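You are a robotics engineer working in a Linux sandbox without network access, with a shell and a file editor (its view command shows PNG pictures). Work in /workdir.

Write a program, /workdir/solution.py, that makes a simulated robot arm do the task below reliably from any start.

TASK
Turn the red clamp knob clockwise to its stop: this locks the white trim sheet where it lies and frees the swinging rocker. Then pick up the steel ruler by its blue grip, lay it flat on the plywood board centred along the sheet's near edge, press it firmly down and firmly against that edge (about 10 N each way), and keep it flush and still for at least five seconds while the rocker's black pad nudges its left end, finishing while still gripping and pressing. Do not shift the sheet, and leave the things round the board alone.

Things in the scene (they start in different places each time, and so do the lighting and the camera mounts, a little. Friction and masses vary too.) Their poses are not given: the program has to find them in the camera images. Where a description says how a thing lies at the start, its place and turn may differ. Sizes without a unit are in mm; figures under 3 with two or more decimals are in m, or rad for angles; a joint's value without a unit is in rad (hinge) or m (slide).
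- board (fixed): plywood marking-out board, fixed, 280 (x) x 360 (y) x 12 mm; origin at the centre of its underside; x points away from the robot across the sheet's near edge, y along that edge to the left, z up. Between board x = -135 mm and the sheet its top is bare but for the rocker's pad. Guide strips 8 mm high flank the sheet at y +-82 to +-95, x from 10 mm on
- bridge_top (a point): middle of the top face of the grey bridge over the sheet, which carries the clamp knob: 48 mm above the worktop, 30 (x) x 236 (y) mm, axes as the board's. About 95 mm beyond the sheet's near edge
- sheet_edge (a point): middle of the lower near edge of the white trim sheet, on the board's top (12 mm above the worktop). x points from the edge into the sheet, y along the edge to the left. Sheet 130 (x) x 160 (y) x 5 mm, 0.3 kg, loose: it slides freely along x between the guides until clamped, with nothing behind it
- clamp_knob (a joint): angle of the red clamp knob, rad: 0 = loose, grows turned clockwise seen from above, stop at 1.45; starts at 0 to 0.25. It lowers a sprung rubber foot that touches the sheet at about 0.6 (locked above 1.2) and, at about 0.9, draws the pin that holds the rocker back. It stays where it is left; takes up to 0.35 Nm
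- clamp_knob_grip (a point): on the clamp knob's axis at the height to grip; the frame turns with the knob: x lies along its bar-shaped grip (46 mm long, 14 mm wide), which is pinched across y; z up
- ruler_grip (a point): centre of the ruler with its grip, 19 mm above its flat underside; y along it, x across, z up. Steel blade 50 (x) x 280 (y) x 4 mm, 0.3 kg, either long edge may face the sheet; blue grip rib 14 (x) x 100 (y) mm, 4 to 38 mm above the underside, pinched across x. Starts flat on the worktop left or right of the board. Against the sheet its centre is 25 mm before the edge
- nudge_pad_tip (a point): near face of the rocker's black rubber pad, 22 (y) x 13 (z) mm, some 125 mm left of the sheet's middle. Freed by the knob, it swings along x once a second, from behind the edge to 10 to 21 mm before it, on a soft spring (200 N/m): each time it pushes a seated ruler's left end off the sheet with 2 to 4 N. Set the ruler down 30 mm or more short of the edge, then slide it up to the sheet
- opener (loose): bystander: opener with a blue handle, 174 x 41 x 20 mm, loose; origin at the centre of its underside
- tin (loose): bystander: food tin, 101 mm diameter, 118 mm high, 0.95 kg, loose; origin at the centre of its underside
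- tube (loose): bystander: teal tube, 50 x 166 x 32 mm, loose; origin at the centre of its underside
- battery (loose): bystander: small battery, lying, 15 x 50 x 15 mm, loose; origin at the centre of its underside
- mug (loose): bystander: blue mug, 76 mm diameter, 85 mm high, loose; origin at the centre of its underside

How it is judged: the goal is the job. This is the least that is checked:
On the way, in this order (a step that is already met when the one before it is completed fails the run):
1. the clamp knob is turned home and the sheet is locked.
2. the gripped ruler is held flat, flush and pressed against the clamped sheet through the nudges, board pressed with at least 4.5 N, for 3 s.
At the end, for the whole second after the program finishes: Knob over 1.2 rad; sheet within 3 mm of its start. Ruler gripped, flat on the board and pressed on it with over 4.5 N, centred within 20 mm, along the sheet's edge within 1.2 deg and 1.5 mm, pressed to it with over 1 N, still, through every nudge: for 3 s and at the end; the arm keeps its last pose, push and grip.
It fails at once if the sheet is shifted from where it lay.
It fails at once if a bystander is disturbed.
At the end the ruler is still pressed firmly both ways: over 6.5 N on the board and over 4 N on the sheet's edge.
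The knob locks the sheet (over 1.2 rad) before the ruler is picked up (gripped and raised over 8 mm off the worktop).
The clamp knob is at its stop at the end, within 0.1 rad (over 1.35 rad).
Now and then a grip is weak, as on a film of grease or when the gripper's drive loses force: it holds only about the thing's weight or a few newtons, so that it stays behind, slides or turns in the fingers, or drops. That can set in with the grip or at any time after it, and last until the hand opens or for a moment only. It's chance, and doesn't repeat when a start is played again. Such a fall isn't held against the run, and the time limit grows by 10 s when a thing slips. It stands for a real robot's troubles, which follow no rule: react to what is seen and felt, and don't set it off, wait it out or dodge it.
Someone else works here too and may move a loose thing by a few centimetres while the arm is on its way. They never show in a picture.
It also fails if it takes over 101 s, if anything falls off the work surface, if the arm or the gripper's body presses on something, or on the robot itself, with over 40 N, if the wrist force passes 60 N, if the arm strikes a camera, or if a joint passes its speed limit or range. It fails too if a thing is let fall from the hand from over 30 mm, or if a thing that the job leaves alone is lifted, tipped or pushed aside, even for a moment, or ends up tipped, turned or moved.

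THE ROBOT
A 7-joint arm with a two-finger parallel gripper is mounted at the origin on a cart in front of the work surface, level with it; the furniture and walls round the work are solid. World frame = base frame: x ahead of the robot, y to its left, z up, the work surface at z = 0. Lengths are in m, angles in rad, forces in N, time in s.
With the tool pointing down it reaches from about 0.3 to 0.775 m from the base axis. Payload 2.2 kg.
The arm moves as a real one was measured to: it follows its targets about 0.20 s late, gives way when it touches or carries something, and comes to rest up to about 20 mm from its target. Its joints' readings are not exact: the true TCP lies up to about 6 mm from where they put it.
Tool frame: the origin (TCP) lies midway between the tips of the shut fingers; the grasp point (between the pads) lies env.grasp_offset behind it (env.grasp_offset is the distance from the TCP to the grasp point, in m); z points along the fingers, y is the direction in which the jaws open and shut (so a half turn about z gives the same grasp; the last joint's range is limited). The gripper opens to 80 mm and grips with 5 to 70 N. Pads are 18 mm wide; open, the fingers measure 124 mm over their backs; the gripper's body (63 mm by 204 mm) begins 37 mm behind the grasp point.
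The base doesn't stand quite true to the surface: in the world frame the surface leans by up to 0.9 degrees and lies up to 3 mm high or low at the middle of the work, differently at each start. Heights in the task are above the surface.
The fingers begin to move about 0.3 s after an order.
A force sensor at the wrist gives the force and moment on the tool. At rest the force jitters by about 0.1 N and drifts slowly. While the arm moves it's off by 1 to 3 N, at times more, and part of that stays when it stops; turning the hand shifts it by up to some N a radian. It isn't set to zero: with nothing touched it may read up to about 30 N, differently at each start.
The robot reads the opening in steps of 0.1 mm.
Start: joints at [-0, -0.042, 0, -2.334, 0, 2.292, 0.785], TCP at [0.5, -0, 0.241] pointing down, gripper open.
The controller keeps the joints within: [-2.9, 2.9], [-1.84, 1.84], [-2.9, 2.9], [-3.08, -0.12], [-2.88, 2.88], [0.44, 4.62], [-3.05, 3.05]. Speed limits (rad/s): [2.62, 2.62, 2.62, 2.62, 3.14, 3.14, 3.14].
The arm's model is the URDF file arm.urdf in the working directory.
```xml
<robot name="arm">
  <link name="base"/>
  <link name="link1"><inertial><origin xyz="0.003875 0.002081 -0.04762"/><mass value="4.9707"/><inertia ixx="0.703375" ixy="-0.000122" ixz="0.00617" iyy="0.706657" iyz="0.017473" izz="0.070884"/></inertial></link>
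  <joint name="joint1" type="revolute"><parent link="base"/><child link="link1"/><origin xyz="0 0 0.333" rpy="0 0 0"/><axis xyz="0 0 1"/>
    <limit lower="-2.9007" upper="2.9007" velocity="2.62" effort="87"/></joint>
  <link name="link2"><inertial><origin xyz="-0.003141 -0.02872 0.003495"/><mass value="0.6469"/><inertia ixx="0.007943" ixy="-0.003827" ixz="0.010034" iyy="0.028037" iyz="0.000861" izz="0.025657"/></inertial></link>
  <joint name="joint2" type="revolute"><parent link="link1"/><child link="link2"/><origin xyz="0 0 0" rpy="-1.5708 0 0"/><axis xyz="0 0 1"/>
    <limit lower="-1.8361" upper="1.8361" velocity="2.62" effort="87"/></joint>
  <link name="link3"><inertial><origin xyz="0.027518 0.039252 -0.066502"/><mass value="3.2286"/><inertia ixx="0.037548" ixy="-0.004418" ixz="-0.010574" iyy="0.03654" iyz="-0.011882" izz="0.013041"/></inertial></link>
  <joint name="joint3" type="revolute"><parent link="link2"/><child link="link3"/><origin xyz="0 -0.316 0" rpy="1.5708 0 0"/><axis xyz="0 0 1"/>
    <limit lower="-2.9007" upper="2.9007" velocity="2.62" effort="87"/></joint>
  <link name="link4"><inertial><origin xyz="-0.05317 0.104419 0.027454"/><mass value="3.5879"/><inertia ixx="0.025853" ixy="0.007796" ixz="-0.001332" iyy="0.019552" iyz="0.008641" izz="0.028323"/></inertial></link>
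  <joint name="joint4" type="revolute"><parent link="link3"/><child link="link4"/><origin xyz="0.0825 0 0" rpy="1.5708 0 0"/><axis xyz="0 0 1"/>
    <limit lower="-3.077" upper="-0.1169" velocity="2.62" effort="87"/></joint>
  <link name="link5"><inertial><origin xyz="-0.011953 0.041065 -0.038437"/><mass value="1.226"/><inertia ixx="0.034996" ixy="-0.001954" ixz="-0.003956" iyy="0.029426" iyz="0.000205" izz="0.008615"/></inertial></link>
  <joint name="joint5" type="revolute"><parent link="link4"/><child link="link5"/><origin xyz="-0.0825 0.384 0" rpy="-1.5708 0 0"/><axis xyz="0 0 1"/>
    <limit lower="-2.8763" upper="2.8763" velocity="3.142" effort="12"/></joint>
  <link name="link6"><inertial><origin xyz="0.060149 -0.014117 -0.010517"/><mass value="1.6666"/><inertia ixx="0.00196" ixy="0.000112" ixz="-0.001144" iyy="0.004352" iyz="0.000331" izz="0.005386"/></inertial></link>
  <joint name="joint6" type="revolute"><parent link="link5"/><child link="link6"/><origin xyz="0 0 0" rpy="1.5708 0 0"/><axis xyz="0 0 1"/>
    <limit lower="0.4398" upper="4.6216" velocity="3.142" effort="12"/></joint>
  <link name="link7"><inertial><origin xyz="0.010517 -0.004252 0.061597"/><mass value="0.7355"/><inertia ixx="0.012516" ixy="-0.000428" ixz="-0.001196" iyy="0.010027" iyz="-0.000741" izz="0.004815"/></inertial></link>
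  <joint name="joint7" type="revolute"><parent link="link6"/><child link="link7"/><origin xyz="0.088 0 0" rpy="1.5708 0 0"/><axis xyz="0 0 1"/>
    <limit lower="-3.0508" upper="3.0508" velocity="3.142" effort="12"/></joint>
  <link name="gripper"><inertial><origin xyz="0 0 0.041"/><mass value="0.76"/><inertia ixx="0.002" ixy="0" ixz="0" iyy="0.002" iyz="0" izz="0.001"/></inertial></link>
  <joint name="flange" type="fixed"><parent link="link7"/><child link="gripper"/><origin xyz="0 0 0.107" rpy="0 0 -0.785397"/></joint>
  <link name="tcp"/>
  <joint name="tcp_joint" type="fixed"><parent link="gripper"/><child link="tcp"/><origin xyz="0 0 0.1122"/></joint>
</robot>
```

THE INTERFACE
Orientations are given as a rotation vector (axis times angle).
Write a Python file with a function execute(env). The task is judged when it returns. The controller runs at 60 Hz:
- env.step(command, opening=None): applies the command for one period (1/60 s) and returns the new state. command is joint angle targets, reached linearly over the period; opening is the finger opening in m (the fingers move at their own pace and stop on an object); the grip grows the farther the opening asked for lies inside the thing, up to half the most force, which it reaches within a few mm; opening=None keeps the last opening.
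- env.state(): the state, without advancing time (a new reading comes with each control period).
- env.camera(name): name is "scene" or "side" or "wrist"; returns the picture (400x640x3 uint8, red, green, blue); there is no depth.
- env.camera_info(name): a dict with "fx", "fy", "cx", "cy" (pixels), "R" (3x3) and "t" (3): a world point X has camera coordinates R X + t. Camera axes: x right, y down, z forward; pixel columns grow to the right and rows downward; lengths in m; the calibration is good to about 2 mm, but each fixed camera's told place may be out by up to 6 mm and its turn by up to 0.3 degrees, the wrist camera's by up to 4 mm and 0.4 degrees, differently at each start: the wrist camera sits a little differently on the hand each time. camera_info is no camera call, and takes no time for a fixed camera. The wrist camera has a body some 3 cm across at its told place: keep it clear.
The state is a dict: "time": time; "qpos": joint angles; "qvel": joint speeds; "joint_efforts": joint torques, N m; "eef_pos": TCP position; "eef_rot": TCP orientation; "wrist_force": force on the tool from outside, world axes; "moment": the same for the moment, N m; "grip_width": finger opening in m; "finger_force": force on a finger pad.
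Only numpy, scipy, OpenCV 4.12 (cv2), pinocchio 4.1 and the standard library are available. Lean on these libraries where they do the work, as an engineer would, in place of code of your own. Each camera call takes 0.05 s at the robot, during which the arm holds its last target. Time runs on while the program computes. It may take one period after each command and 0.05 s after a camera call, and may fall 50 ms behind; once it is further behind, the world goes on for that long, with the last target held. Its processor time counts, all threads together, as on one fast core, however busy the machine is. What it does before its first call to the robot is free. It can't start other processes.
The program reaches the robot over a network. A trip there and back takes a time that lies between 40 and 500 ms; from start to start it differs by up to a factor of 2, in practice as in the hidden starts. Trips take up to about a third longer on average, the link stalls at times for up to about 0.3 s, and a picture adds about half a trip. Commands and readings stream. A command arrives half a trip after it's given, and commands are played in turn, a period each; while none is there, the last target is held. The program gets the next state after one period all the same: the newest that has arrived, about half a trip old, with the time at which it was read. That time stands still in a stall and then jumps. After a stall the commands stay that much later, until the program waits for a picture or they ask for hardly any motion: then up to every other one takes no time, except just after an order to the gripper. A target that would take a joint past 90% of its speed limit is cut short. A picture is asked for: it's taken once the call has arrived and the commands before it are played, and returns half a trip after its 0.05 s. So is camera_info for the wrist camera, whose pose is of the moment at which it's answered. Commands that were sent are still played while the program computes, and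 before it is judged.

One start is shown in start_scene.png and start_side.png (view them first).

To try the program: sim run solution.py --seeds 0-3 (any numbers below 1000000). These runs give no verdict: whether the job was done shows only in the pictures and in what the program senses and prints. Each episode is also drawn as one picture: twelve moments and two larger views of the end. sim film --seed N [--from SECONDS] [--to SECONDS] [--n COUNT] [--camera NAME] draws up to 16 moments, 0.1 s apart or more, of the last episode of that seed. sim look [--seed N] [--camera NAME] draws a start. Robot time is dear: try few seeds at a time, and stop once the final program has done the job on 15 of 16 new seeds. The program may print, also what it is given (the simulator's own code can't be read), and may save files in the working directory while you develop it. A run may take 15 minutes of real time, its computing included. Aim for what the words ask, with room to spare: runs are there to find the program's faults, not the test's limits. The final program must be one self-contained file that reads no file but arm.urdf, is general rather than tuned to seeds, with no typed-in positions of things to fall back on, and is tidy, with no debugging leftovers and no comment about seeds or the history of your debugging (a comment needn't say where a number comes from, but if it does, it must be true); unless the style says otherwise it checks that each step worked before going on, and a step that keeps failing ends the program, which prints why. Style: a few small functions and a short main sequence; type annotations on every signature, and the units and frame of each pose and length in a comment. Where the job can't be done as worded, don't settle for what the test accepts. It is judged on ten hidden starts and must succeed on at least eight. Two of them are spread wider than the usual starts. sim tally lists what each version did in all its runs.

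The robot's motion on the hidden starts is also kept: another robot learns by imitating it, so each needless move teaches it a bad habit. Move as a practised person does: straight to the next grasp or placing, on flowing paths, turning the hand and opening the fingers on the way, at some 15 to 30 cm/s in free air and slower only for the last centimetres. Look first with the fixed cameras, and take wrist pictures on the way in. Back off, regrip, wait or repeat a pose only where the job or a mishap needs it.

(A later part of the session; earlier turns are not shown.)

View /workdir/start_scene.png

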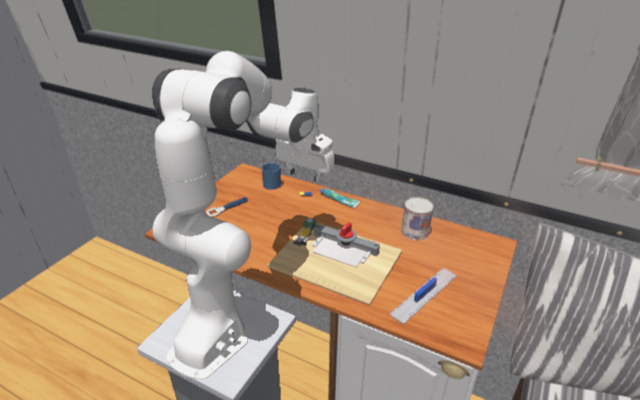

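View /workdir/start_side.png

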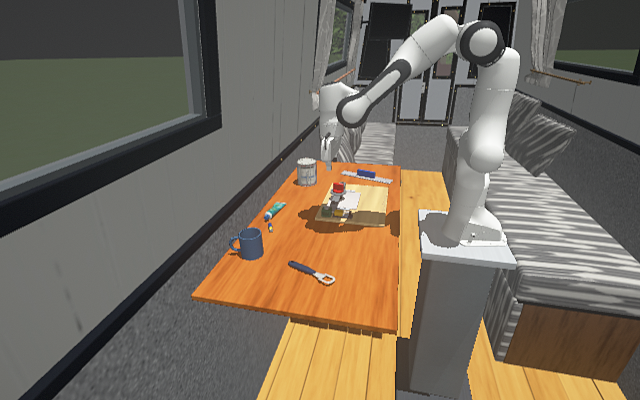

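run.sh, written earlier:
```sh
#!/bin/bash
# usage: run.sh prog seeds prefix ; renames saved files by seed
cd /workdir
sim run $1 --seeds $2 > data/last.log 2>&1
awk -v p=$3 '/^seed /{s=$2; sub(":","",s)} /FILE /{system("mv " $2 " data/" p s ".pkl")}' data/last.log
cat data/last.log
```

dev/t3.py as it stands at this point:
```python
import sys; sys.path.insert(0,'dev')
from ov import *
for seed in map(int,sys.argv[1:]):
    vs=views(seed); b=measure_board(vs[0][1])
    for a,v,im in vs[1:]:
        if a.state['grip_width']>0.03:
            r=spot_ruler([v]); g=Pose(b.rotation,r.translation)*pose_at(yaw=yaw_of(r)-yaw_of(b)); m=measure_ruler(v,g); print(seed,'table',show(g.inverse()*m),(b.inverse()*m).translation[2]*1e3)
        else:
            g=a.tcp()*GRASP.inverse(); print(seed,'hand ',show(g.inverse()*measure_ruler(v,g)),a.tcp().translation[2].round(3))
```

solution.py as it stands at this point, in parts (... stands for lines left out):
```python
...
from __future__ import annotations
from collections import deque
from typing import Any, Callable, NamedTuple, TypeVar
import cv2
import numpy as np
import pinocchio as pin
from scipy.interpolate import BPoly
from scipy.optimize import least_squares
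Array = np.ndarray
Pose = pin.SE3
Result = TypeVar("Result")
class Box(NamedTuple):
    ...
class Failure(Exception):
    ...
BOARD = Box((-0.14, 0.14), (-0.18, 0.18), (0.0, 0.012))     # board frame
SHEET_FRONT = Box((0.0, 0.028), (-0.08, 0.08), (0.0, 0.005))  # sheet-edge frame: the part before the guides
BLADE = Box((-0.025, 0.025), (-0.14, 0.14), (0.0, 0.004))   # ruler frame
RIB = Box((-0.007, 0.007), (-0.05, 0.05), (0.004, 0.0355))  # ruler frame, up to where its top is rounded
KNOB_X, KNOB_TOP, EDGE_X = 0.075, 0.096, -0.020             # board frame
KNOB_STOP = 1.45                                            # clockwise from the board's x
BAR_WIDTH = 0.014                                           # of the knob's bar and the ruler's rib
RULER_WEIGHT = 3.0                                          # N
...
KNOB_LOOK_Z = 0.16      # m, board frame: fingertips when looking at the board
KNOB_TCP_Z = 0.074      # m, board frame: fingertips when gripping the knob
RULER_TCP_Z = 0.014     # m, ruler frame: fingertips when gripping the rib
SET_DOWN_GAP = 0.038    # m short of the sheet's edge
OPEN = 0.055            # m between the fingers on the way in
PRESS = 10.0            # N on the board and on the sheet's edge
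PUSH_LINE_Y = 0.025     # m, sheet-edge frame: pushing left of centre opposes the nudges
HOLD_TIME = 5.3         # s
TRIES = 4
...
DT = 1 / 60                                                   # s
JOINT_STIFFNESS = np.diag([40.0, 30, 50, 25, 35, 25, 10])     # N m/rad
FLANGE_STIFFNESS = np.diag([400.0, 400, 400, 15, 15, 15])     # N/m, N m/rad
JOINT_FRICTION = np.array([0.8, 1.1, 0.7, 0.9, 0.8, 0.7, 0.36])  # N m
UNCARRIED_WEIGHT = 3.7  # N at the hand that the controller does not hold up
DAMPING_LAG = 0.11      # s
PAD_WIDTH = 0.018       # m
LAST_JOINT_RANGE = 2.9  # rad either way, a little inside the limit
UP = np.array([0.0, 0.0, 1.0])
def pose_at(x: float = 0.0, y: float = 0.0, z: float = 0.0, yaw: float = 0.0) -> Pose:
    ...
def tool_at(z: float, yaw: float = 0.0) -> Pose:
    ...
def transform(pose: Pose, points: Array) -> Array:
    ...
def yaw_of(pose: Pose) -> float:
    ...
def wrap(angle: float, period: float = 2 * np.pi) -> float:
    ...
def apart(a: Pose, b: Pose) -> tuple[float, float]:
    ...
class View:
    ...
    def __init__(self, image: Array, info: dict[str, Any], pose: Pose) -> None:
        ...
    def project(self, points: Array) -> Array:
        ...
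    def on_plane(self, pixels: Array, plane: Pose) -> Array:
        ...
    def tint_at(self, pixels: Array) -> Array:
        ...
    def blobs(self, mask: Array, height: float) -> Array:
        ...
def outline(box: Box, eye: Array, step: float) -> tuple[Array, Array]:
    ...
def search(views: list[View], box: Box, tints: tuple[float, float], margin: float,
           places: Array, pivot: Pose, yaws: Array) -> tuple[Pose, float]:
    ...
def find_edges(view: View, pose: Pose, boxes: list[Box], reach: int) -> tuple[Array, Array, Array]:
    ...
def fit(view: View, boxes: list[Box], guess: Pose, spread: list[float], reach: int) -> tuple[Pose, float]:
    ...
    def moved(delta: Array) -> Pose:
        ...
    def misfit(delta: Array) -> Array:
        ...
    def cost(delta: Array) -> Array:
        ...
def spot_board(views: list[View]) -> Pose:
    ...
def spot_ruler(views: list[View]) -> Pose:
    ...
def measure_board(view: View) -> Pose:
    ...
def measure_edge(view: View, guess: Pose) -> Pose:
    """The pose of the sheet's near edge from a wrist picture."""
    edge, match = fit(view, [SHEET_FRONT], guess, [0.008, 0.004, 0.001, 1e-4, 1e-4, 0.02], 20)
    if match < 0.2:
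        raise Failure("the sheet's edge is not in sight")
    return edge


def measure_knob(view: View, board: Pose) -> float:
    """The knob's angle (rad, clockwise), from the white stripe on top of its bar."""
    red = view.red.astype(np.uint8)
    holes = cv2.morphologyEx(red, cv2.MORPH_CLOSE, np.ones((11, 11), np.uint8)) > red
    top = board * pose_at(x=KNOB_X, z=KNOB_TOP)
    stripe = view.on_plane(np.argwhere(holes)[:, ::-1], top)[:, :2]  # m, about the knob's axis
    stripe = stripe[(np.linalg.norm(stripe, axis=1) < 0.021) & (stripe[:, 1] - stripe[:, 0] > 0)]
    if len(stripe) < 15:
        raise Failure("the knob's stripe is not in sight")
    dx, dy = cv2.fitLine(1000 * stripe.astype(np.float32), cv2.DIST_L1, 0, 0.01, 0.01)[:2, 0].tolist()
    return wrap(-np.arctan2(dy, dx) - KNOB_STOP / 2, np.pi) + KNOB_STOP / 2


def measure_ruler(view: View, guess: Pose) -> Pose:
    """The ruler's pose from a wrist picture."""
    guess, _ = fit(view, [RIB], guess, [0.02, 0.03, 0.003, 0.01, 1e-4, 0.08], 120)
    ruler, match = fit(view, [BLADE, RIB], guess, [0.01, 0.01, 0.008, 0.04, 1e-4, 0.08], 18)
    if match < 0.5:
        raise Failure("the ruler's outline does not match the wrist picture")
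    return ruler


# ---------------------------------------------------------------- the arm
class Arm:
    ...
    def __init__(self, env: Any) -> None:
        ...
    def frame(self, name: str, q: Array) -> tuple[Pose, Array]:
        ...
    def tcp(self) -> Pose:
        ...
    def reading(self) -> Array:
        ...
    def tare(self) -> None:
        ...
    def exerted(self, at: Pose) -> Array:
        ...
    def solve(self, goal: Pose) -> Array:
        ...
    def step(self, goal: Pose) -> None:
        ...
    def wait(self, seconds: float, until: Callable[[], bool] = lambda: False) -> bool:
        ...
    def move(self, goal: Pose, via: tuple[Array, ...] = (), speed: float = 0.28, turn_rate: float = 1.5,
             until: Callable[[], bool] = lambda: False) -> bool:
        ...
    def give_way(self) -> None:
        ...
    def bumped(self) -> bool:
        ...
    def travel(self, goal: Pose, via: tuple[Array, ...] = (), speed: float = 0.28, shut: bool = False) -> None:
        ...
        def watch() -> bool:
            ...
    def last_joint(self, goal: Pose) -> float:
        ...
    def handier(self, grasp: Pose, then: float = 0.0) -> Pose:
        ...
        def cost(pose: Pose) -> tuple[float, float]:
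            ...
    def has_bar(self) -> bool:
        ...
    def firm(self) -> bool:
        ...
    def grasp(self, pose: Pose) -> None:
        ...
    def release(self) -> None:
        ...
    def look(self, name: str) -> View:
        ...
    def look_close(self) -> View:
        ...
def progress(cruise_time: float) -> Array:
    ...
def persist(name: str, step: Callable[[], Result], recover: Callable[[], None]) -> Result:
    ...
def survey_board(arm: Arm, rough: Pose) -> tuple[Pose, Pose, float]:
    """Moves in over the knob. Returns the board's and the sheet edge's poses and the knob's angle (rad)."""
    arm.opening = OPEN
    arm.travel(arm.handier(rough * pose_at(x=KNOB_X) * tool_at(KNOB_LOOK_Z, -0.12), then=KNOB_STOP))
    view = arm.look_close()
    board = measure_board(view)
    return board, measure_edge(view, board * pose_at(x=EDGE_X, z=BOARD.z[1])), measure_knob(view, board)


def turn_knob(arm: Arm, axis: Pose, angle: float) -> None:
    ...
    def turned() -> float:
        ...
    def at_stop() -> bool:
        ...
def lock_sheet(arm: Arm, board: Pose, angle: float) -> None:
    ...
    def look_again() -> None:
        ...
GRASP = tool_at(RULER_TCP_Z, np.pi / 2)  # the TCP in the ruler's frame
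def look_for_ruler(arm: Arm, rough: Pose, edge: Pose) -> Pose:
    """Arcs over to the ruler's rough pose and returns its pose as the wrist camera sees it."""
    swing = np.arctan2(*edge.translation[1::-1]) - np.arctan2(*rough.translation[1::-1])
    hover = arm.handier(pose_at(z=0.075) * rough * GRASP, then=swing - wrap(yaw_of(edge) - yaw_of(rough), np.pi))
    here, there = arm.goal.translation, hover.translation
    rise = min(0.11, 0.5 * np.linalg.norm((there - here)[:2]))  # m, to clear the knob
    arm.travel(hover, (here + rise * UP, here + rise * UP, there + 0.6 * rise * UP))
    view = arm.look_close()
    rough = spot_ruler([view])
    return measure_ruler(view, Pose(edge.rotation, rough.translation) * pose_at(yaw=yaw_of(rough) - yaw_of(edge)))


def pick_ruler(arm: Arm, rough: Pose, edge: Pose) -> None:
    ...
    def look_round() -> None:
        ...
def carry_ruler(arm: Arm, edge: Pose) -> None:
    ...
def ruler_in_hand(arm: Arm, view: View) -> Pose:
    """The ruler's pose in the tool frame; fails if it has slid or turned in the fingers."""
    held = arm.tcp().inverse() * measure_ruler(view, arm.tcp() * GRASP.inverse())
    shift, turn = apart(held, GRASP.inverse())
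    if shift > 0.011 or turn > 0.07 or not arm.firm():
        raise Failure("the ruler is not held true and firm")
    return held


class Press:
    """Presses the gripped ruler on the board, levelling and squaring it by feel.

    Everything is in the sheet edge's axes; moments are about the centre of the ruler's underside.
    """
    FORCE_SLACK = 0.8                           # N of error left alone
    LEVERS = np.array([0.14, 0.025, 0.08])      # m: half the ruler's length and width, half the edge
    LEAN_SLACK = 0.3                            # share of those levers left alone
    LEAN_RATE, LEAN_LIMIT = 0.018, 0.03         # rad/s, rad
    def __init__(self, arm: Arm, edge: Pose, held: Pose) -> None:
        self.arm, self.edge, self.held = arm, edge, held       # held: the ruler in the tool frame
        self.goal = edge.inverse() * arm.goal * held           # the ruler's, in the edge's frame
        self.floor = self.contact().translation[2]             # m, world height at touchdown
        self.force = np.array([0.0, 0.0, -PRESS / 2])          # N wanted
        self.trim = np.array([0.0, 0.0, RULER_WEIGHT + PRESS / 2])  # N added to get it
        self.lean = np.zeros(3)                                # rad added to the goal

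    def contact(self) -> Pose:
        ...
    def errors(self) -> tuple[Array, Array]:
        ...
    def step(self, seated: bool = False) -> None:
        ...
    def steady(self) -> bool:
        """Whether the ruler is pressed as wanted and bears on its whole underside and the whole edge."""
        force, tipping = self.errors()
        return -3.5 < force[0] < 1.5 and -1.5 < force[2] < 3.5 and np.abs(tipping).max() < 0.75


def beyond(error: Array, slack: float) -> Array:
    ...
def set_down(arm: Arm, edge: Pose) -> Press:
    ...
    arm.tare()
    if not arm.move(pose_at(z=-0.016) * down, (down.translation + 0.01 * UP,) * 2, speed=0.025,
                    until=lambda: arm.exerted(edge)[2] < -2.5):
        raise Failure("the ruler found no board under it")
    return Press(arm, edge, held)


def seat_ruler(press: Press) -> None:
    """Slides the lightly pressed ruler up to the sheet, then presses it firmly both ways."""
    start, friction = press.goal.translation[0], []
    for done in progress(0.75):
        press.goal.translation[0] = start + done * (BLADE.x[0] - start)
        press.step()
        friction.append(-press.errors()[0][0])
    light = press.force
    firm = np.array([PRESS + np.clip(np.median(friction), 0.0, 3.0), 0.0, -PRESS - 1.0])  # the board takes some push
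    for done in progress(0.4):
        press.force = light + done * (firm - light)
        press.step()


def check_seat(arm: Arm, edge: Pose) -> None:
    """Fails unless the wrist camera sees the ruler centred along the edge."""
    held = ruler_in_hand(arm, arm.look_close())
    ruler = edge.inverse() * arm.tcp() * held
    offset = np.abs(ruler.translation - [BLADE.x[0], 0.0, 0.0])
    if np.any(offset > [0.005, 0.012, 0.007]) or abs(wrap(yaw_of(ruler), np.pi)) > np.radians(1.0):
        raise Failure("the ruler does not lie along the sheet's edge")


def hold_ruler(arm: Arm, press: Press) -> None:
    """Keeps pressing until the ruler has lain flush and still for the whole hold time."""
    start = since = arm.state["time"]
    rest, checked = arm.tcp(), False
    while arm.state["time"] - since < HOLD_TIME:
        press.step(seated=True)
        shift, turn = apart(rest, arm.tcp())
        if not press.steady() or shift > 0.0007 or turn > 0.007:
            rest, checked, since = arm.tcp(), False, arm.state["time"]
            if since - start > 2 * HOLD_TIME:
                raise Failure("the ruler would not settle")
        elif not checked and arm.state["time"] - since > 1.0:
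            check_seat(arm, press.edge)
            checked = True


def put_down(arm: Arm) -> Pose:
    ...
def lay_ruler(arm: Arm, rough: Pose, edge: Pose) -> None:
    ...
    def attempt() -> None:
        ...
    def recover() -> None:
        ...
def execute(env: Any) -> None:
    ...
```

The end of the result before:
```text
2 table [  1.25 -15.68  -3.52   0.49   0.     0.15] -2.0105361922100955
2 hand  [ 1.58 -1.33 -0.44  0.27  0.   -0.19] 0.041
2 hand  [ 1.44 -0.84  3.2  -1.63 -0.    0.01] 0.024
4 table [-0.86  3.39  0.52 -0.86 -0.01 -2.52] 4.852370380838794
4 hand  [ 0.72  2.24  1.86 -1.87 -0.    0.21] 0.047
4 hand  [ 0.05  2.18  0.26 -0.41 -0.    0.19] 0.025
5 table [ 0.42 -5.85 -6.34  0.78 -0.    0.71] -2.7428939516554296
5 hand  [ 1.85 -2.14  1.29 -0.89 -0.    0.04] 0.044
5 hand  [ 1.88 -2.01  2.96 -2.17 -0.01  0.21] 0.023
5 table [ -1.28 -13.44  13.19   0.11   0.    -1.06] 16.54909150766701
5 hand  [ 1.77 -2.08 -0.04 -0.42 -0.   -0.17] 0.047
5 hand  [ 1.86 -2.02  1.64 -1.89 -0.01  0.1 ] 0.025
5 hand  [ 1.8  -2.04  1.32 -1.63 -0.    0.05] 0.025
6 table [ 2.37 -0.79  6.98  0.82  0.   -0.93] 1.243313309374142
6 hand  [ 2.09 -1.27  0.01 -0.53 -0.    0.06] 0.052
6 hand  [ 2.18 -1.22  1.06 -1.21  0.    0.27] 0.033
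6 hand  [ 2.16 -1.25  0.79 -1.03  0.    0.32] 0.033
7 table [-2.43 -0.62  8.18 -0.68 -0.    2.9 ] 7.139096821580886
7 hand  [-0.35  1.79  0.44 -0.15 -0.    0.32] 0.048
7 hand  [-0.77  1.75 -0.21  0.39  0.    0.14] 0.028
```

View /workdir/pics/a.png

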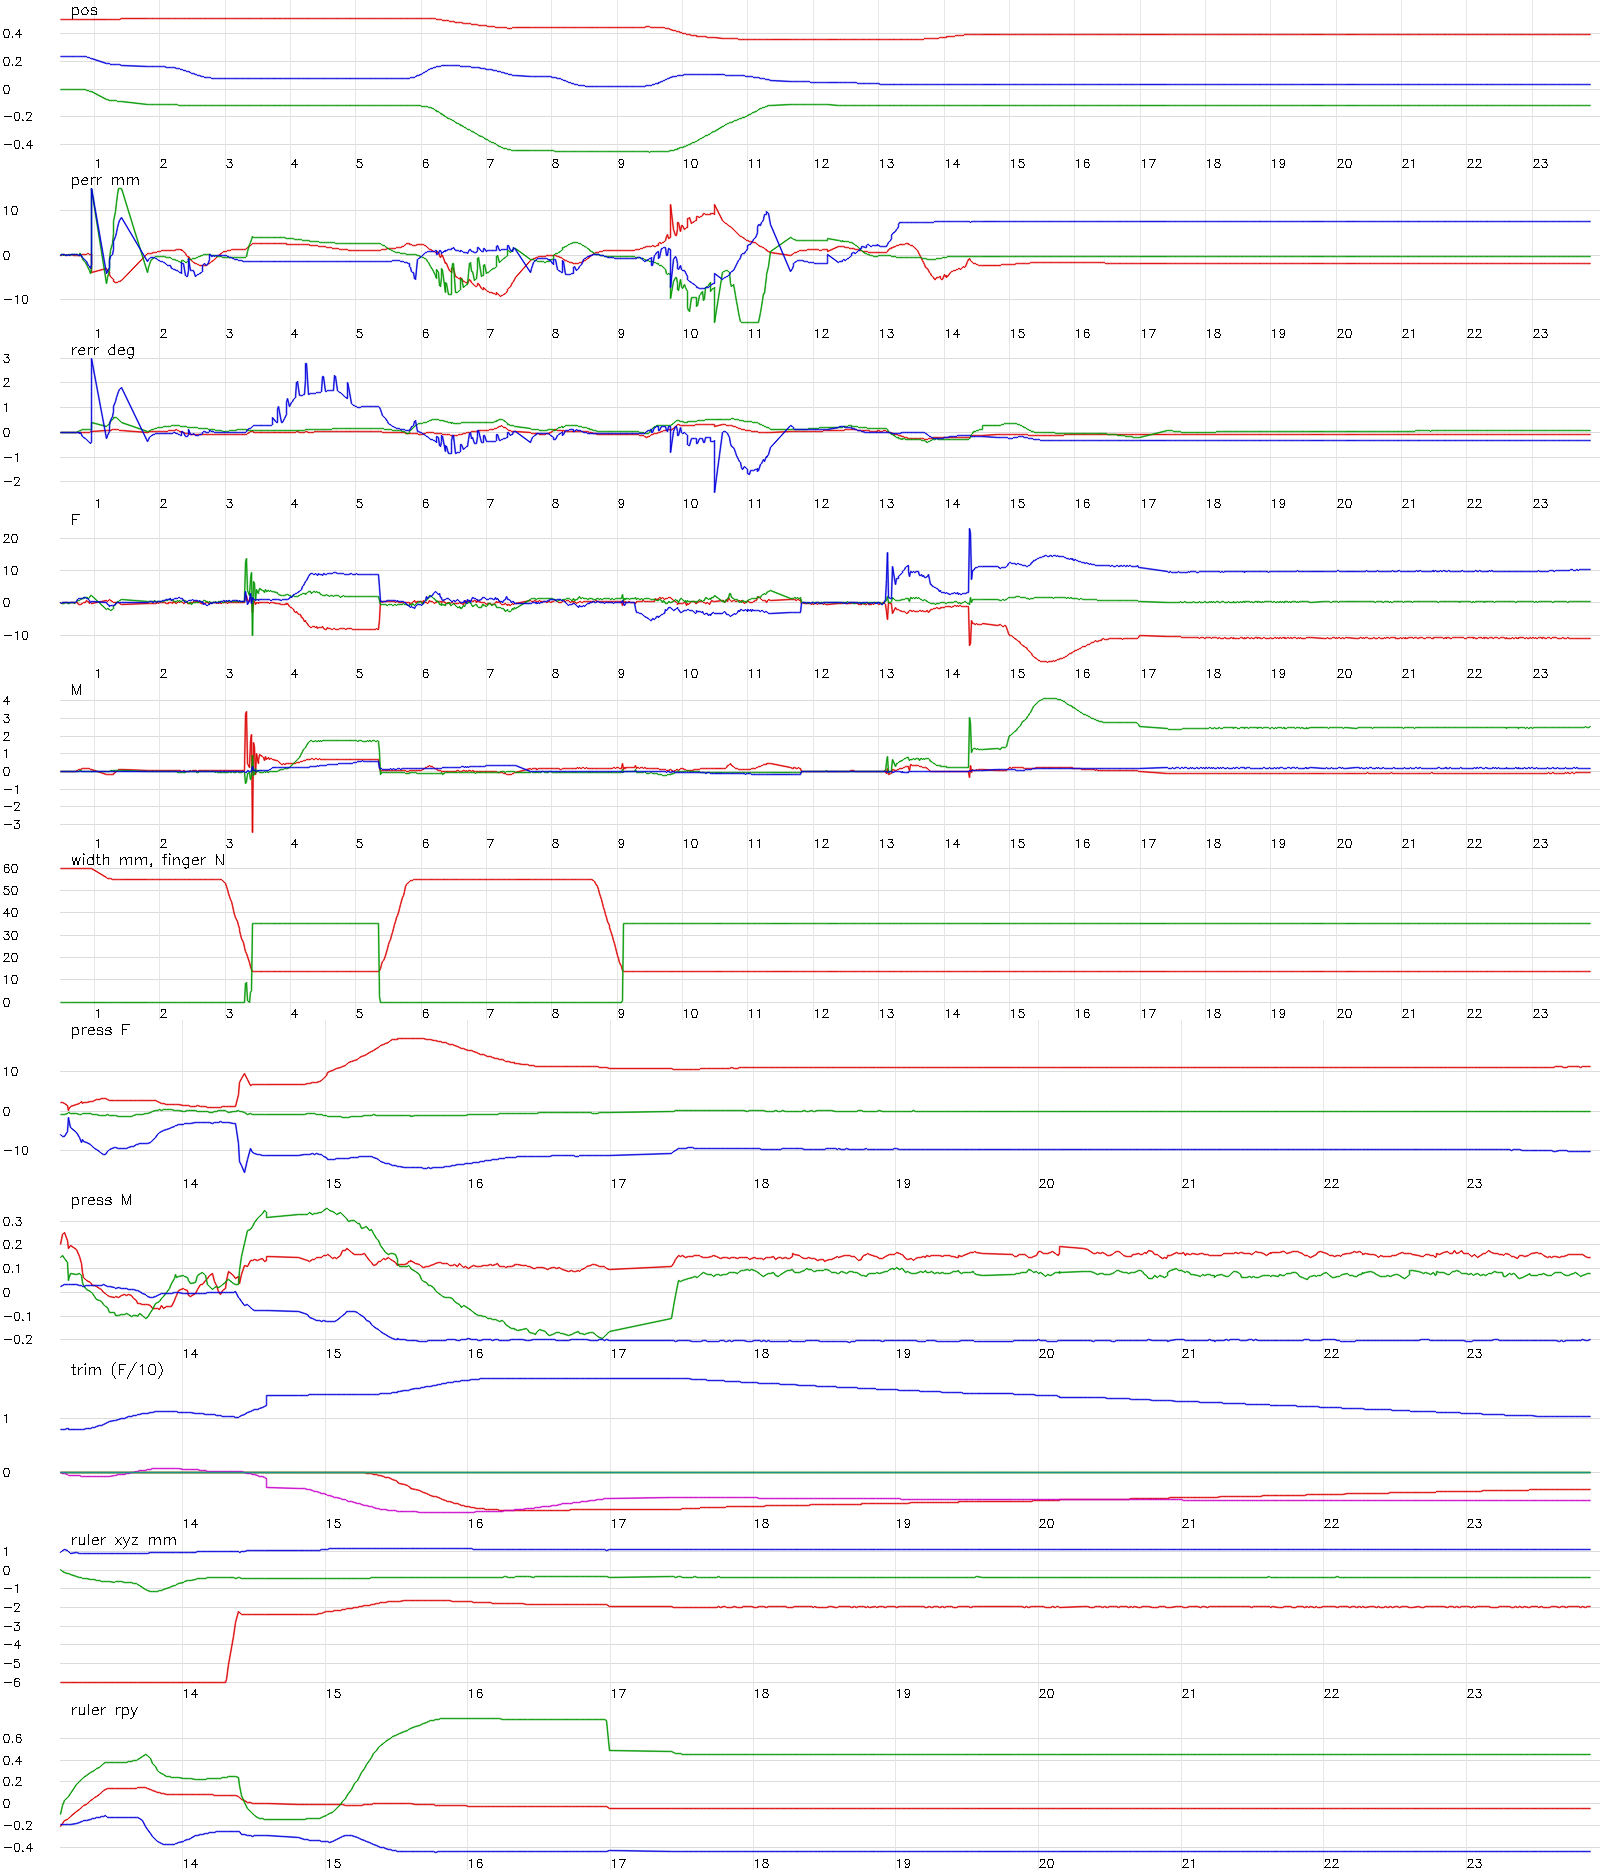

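```bash
cd /workdir; python - <<'E'
s=open('solution.py').read()
def rep(a,b):
    global s
    assert s.count(a)==1,a
    s=s.replace(a,b)
rep('''def measure_ruler(view: View, guess: Pose) -> Pose:
    """The ruler's pose from a wrist picture."""
    guess, _ = fit(view, [RIB], guess, [0.02, 0.03, 0.003, 0.01, 1e-4, 0.08], 120)
    ruler, match = fit(view, [BLADE, RIB], guess, [0.01, 0.01, 0.008, 0.04, 1e-4, 0.08], 18)
''','''def measure_ruler(view: View, guess: Pose, dip: float) -> Pose:
    """The ruler's pose from a wrist picture; dip (rad) is how unsure the guess is of its slope lengthwise."""
    guess, _ = fit(view, [RIB], guess, [0.02, 0.03, 0.002, dip / 4, 1e-4, 0.08], 120)
    ruler, match = fit(view, [BLADE, RIB], guess, [0.01, 0.01, 0.008, dip, 1e-4, 0.08], 18)
''')
rep("    return measure_ruler(view, Pose(edge.rotation, rough.translation) * pose_at(yaw=yaw_of(rough) - yaw_of(edge)))",
"    level = Pose(edge.rotation, rough.translation) * pose_at(yaw=yaw_of(rough) - yaw_of(edge))\n    return measure_ruler(view, level, dip=0.01)")
rep("measure_ruler(view, arm.tcp() * GRASP.inverse())","measure_ruler(view, arm.tcp() * GRASP.inverse(), dip=0.04)")
rep("0.018, 0.03 ","0.013, 0.03 ")
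rep('''        self.force = np.array([0.0, 0.0, -PRESS / 2])          # N wanted
        self.trim = np.array([0.0, 0.0, RULER_WEIGHT + PRESS / 2])  # N added to get it
''','''        self.force = np.array([0.0, 0.0, -PRESS - 1.0])        # N wanted, counting the ruler's weight
        self.trim = np.array([0.0, 0.0, PRESS])                # N added to that; the touchdown gives most of it
''')
rep("-3.5 < force[0] < 1.5 and -1.5 < force[2] < 3.5 and","np.abs(force[[0, 2]]).max() < 2.5 and")
a=s.index("def seat_ruler"); b=s.index("def hold_ruler")
s=s[:a]+'''def seat_ruler(press: Press) -> None:
    """Slides the ruler nearly to the sheet, then lets a rising push close the gap."""
    start, friction = press.goal.translation[0], []
    for done in progress(0.8):
        press.goal.translation[0] = start + done * (BLADE.x[0] - 0.003 - start)
        press.step()
        friction.append(press.arm.exerted(press.edge)[0])
    for done in progress(0.5):
        press.force[0] = done * (PRESS + np.clip(np.median(friction), 0.0, 4.0))  # the board's friction takes some
        press.step()


def check_seat(arm: Arm, press: Press) -> None:
    """Fails unless the wrist camera sees the ruler centred along the edge."""
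    view = arm.look_close()
    ruler = press.edge.inverse() * measure_ruler(view, arm.tcp() * press.held, dip=0.003)
    offset = np.abs(ruler.translation - [BLADE.x[0], 0.0, 0.0])
    if np.any(offset > [0.005, 0.012, 0.007]) or abs(wrap(yaw_of(ruler), np.pi)) > np.radians(1.0):
        raise Failure("the ruler does not lie along the sheet's edge")


'''+s[b:]
rep("check_seat(arm, press.edge)","check_seat(arm, press)")
open('solution.py','w').write(s)
E
sed -i 's/measure_ruler(v,g); print(seed,.table./measure_ruler(v,g,0.01); print(seed,"table"/; s/measure_ruler(v,g))/measure_ruler(v,g,0.04))/' dev/t3.py
cat > dev/mc.py <<'E'
# offline: clearance of ruler / hand along the planned paths, and joint ranges
import sys; sys.path.insert(0,'.')
from solution import *
import solution as S
rng=np.random.default_rng(0)
class Env:
    def __init__(s):
        s.m=pin.buildModelFromUrdf('arm.urdf'); s.d=s.m.createData(); s.q=np.array([0,-0.042,0,-2.334,0,2.292,0.785])
    def camera_info(s,n): return dict(R=np.eye(3),t=np.zeros(3))
    def state(s):
        pin.framesForwardKinematics(s.m,s.d,s.q); T=s.d.oMf[s.m.getFrameId('tcp')]
        return dict(qpos=s.q,eef_pos=T.translation.copy(),eef_rot=pin.log3(T.rotation),wrist_force=np.zeros(3),moment=np.zeros(3),grip_width=0.014,finger_force=35)
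    def step(s,c,o): s.q=s.a.q.copy(); s.log.append((s.a.goal,s.q,s.a.rate.copy())); return s.state()
def boxd(P,lo,hi): return np.linalg.norm(np.maximum(np.maximum(np.array(lo)-P,P-np.array(hi)),0),axis=-1).min()
def cyl(P,c,r,h): return np.hypot(np.maximum(np.linalg.norm(P[...,:2]-c,axis=-1)-r,0),np.maximum(P[...,2]-h,0)).min()
RP=np.array([(x,y,0) for x in(-.025,.025) for y in np.linspace(-.14,.14,29)])
HP=np.array([(x,y,-0.046) for x in(-.03,.03) for y in np.linspace(-.102,.102,11)]+[(0,y,0) for y in(-.04,-.028,.028,.04)]+[(0.083,0.015,-0.075)])
class Stop(Exception): pass
res=[]
for k in range(300):
    w=1.4 if k%2 else 1.0; U=lambda c,h:c+w*rng.uniform(-h,h)
    b=pose_at(U(.49,.06),U(-.05,.115),0,U(0,.2)); side=rng.choice([-1,1]); r=pose_at(U(.475,.075),side*U(.37,.1),0,rng.uniform(0,np.pi))
    tin=np.array([U(.72,.025),U(-.33,.03)]); mug=np.array([U(.72,.025),U(.36,.04)])
    P0=transform(r,RP); Pb=transform(b.inverse(),P0)
    if boxd(Pb,(-.14,-.18,0),(.14,.18,.012))<0.002 or cyl(P0,tin,.05,.118)<.02 or cyl(P0,mug,.038,.085)<.02 or np.linalg.norm(r.translation)>0.76: continue
    e=Env(); e.log=[]; a=Arm(e); e.a=a; edge=b*pose_at(x=-.02,z=.012)
    a.travel(a.handier(b*pose_at(x=KNOB_X)*tool_at(.16,-.12),then=KNOB_STOP)); g=a.handier(b*pose_at(x=KNOB_X)*tool_at(KNOB_TCP_Z,-.12),then=1.33); a.travel(g); a.move(g*pose_at(yaw=1.36))
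    n0=len(e.log)
    def stop(): raise Stop
    a.look_close=stop
    try: look_for_ruler(a,r,edge)
    except Stop: pass
    a.grasp(a.handier(r*GRASP)); n1=len(e.log); carry_ruler(a,edge)
    def clear(P):
        Q=transform(b.inverse(),P)
        return [cyl(P,tin,.05,.118),cyl(P,mug,.038,.085),min(boxd(Q,(.06,-.118,0),(.09,.118,.052)),boxd(Q,(.065,.12,0),(.115,.175,.055)),boxd(Q,(-.025,.11,0),(.07,.175,.04))),cyl(Q,np.array([.075,0]),.024,.096)]
    cr=clear(np.array([transform(l[0]*GRASP.inverse(),RP) for l in e.log[n1:]])); ch=clear(np.array([transform(l[0],HP) for l in e.log[n0:]]))
    Q=np.array([l[1] for l in e.log]); err=max(apart(l[0],a.frame('tcp',l[1])[0])[0] for l in e.log[::5]); sp=(np.abs([l[2] for l in e.log])/[2.62,2.62,2.62,2.62,3.14,3.14,3.14]).max()
    res.append([w,*np.array(cr)*1e3,*np.array(ch)*1e3,np.abs(Q[:,6]).max(),Q[:,3].min(),Q[:,3].max(),err*1e3,sp,np.degrees(apart(e.log[n1][0],e.log[-1][0])[1])])
R=np.array(res); np.set_printoptions(precision=2,suppress=True,linewidth=170)
print('ruler:tin mug fixt knob | hand: tin mug fixt knob | q7 q4min q4max ikerr speed turn')
for w in (1,1.4):
    X=R[R[:,0]==w,1:]; print(w,len(X)); print(np.percentile(X,[0,3,50,97,100],axis=0))
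E
OMP_NUM_THREADS=1 python dev/mc.py; dev/run.sh dev/h.py 8-11 r | grep -v -e search -e 'measure_knob'
```

```text
ruler:tin mug fixt knob | hand: tin mug fixt knob | q7 q4min q4max ikerr speed turn
1 114
[[ 27.19  23.83  17.13  22.83  29.38  46.76  17.39   3.88   1.83  -2.88  -2.29   0.     0.48   1.11]
 [ 47.71  38.16  21.96  33.98  65.38  69.76  25.5    3.9    1.93  -2.87  -2.23   0.     0.48   2.5 ]
 [237.06 183.41  32.83 105.02 156.12 173.67  25.5    3.96   2.3   -2.71  -1.92   0.     0.48  53.3 ]
 [338.26 409.14  33.   109.   298.71 432.44  25.5    4.     2.82  -2.54  -1.64   0.     0.5   87.31]
 [383.73 449.79  33.   109.   310.69 474.19  25.5    4.     2.88  -2.5   -1.5    0.     0.57  89.99]]
1.4 100
[[ 33.65  26.08  19.22  14.69   0.     0.    25.5    3.83   1.73  -2.95  -2.29   0.     0.48   0.08]
 [ 62.17  47.43  21.45  33.49  30.49  50.76  25.5    3.87   1.8   -2.93  -2.2    0.     0.48   9.6 ]
 [199.8  200.31  32.23 101.4  131.33 183.48  25.5    3.96   2.33  -2.65  -1.84   0.     0.48  44.33]
 [360.27 394.28  33.   109.   286.38 433.75  25.5    4.     2.92  -2.43  -1.4    0.     0.48  80.79]
 [423.45 452.35  33.   109.   323.3  464.03  25.5    4.     3.02  -2.41  -1.19   0.     0.62  86.49]]
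seed 8: ran (26.13 s, 0.05 s of it while the program computed)
  peaks (forces smoothed over 0.04 s; joint_speed as a share of its limit): {'wrist_N': 23.48, 'joint_speed': 0.47}; upsets: ['ruler was moved 16 mm at 7.8 s']
  printed:
      1.6-  1.6 fit [524.88  17.5   -2.56  -0.57  -0.05   6.41] 0.942
      1.6-  1.6 fit [508.38  16.45  11.11  -0.56  -0.06   6.15] 0.6
      1.6-  6.0 turn_knob 
      8.3-  8.3 fit [ 490.9  -358.49    2.51    0.4     0.56  110.11] 1.0
      6.0- 10.2 pick_ruler 
     10.2- 12.5 carry_ruler 
     12.5- 12.5 fit [446.28  10.11  32.79  -1.14  -0.11   6.01] 1.0
     12.5- 12.5 ruler_in_hand [ -1.78  -0.74  12.67 179.49  -0.    90.16]
     12.5- 12.5 fit [507.25  21.36  11.05  -0.57  -0.05   6.51] 0.607
     12.5- 14.4 set_down 
     14.4- 16.8 seat_ruler 
     18.3- 18.3 fit [479.98  17.02  13.87  -0.72  -0.52   6.49] 0.722
     18.3- 18.3 check_seat 
     20.4- 20.4 fit [480.    16.96  13.72  -0.71  -0.39   6.47] 0.75
     20.4- 20.4 check_seat 
     16.8- 24.7 hold_ruler 
    done: the sheet is locked and the ruler is held along its edge
    END felt [ 12.64   0.28 -10.48  -0.05   0.03  -0.32] want [ 12.8   0.  -11. ] trim/lean [-1.22  0.    7.31  0.   -0.29  0.  ] pose [-27.19  -1.25   3.04  -0.28  -0.33  -0.22]
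    FILE data/tmp_1627.pkl
seed 9: ran (22.42 s)
  peaks (forces smoothed over 0.04 s; joint_speed as a share of its limit): {'wrist_N': 14.49, 'joint_speed': 0.41}; upsets: ['ruler was moved 22 mm at 7.1 s']
  printed:
      1.4-  1.4 fit [552.52 -58.14  -2.54  -0.88   0.06   6.36] 0.942
      1.4-  1.4 fit [534.25 -59.11  10.11  -0.88   0.06   6.07] 0.62
      1.4-  5.4 turn_knob 
      7.8-  7.8 fit [ 388.7  -451.43    6.28   -1.09    0.37   26.75] 0.974
      5.4-  9.6 pick_ruler 
      9.6- 12.0 carry_ruler 
     12.0- 12.0 fit [ 469.28  -59.04   26.91    1.4    -0.12 -174.06] 1.0
     12.0- 12.0 ruler_in_hand [  -4.51    2.34   17.45 -179.54    0.     90.16]
     12.0- 12.0 fit [532.12 -59.34  10.09  -0.88   0.07   6.67] 0.357
     12.0- 13.3 set_down 
     13.3- 15.7 seat_ruler 
     16.7- 16.7 fit [ 504.79  -63.49   13.55    1.08    0.12 -173.61] 0.806
     16.7- 16.7 check_seat 
     15.7- 21.0 hold_ruler 
    done: the sheet is locked and the ruler is held along its edge
    END felt [ 12.58   0.08 -10.34   0.09   0.    -0.15] want [ 12.21   0.   -11.  ] trim/lean [ 0.16  0.    6.15  0.   -0.12  0.  ] pose [-27.53  -0.9    3.03   0.31   0.18 179.57]
    FILE data/tmp_1631.pkl
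seed 10: ran (28.07 s, 0.12 s of it while the program computed)
  peaks (forces smoothed over 0.04 s; joint_speed as a share of its limit): {'wrist_N': 21.91, 'joint_speed': 0.41}
  printed:
      1.6-  1.6 fit [ 510.43 -158.99   -2.2    -0.19    0.3    -5.87] 0.941
      1.6-  1.6 fit [ 490.73 -156.65   11.07   -0.19    0.3    -6.01] 0.592
      1.6-  6.7 turn_knob 
      9.6-  9.6 fit [531.32 425.43   4.12  -0.85   0.1   99.56] 1.0
      6.7- 11.4 pick_ruler 
     11.4- 14.6 carry_ruler 
     14.6- 14.6 fit [ 425.46 -157.73   31.56   -0.63    0.34   -6.02] 0.971
     14.6- 14.6 ruler_in_hand [ -5.23  -1.81  14.01 179.63  -0.    89.93]
     14.6- 14.6 fit [ 490.91 -155.27   11.07   -0.19    0.3    -5.66] 0.607
     14.6- 16.3 set_down 
     16.3- 18.6 seat_ruler 
     20.0- 20.0 fit [ 465.34 -153.01   12.62   -0.29   -0.25   -5.57] 0.735
     20.0- 20.0 check_seat 
     22.4- 22.4 fit [ 465.3  -153.03   12.54   -0.26   -0.13   -5.58] 0.735
     22.4- 22.4 check_seat 
     18.6- 26.7 hold_ruler 
    done: the sheet is locked and the ruler is held along its edge
    END felt [ 11.76   0.32 -10.31  -0.3   -0.03  -0.29] want [ 12.49   0.   -11.  ] trim/lean [-0.63  0.    6.91  0.   -0.29  0.  ] pose [-25.61  -0.44   0.9   -0.13  -0.43  -0.25]
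    FILE data/tmp_1630.pkl
seed 11: ran (27.45 s, 0.1 s of it while the program computed)
  peaks (forces smoothed over 0.04 s; joint_speed as a share of its limit): {'wrist_N': 21.79, 'joint_speed': 0.41}
  printed:
      1.8-  1.8 fit [ 465.95 -165.17   -5.31   -1.01   -0.55   -8.26] 0.904
      1.8-  1.8 fit [ 442.59 -161.25    7.97   -1.     -0.55   -8.4 ] 0.6
      1.8-  6.8 turn_knob 
      9.3-  9.3 fit [404.26 261.17  -5.01  -0.89   1.1  126.17] 1.0
      6.8- 11.1 pick_ruler 
     11.1- 13.6 carry_ruler 
     13.6- 13.6 fit [ 381.64 -156.37   28.97   -1.39   -0.5    -8.33] 1.0
     13.6- 13.6 ruler_in_hand [ -3.84   1.68  12.64 179.68  -0.    89.99]
     13.6- 13.6 fit [ 449.3  -156.92    7.98   -1.01   -0.55   -8.06] 0.586
     13.6- 15.6 set_down 
     15.6- 17.9 seat_ruler 
     21.8- 21.8 fit [ 423.57 -154.28    9.15   -1.12   -1.25   -7.9 ] 0.735
     21.8- 21.8 check_seat 
     17.9- 26.0 hold_ruler 
    done: the sheet is locked and the ruler is held along its edge
    END felt [ 12.73   1.54 -11.82  -0.37  -0.03  -0.3 ] want [ 12.78   0.   -11.  ] trim/lean [-3.17  0.   11.24  0.03 -0.48  0.  ] pose [-25.68  -1.04   1.29  -0.21  -0.71  -0.23]
    FILE data/tmp_1628.pkl
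seed 8 drawn, picture: /workdir/pics/film_24_8.png
seed 9 drawn, picture: /workdir/pics/film_24_9.png
seed 10 drawn, picture: /workdir/pics/film_24_10.png
seed 11 drawn, picture: /workdir/pics/film_24_11.png
4 run
```

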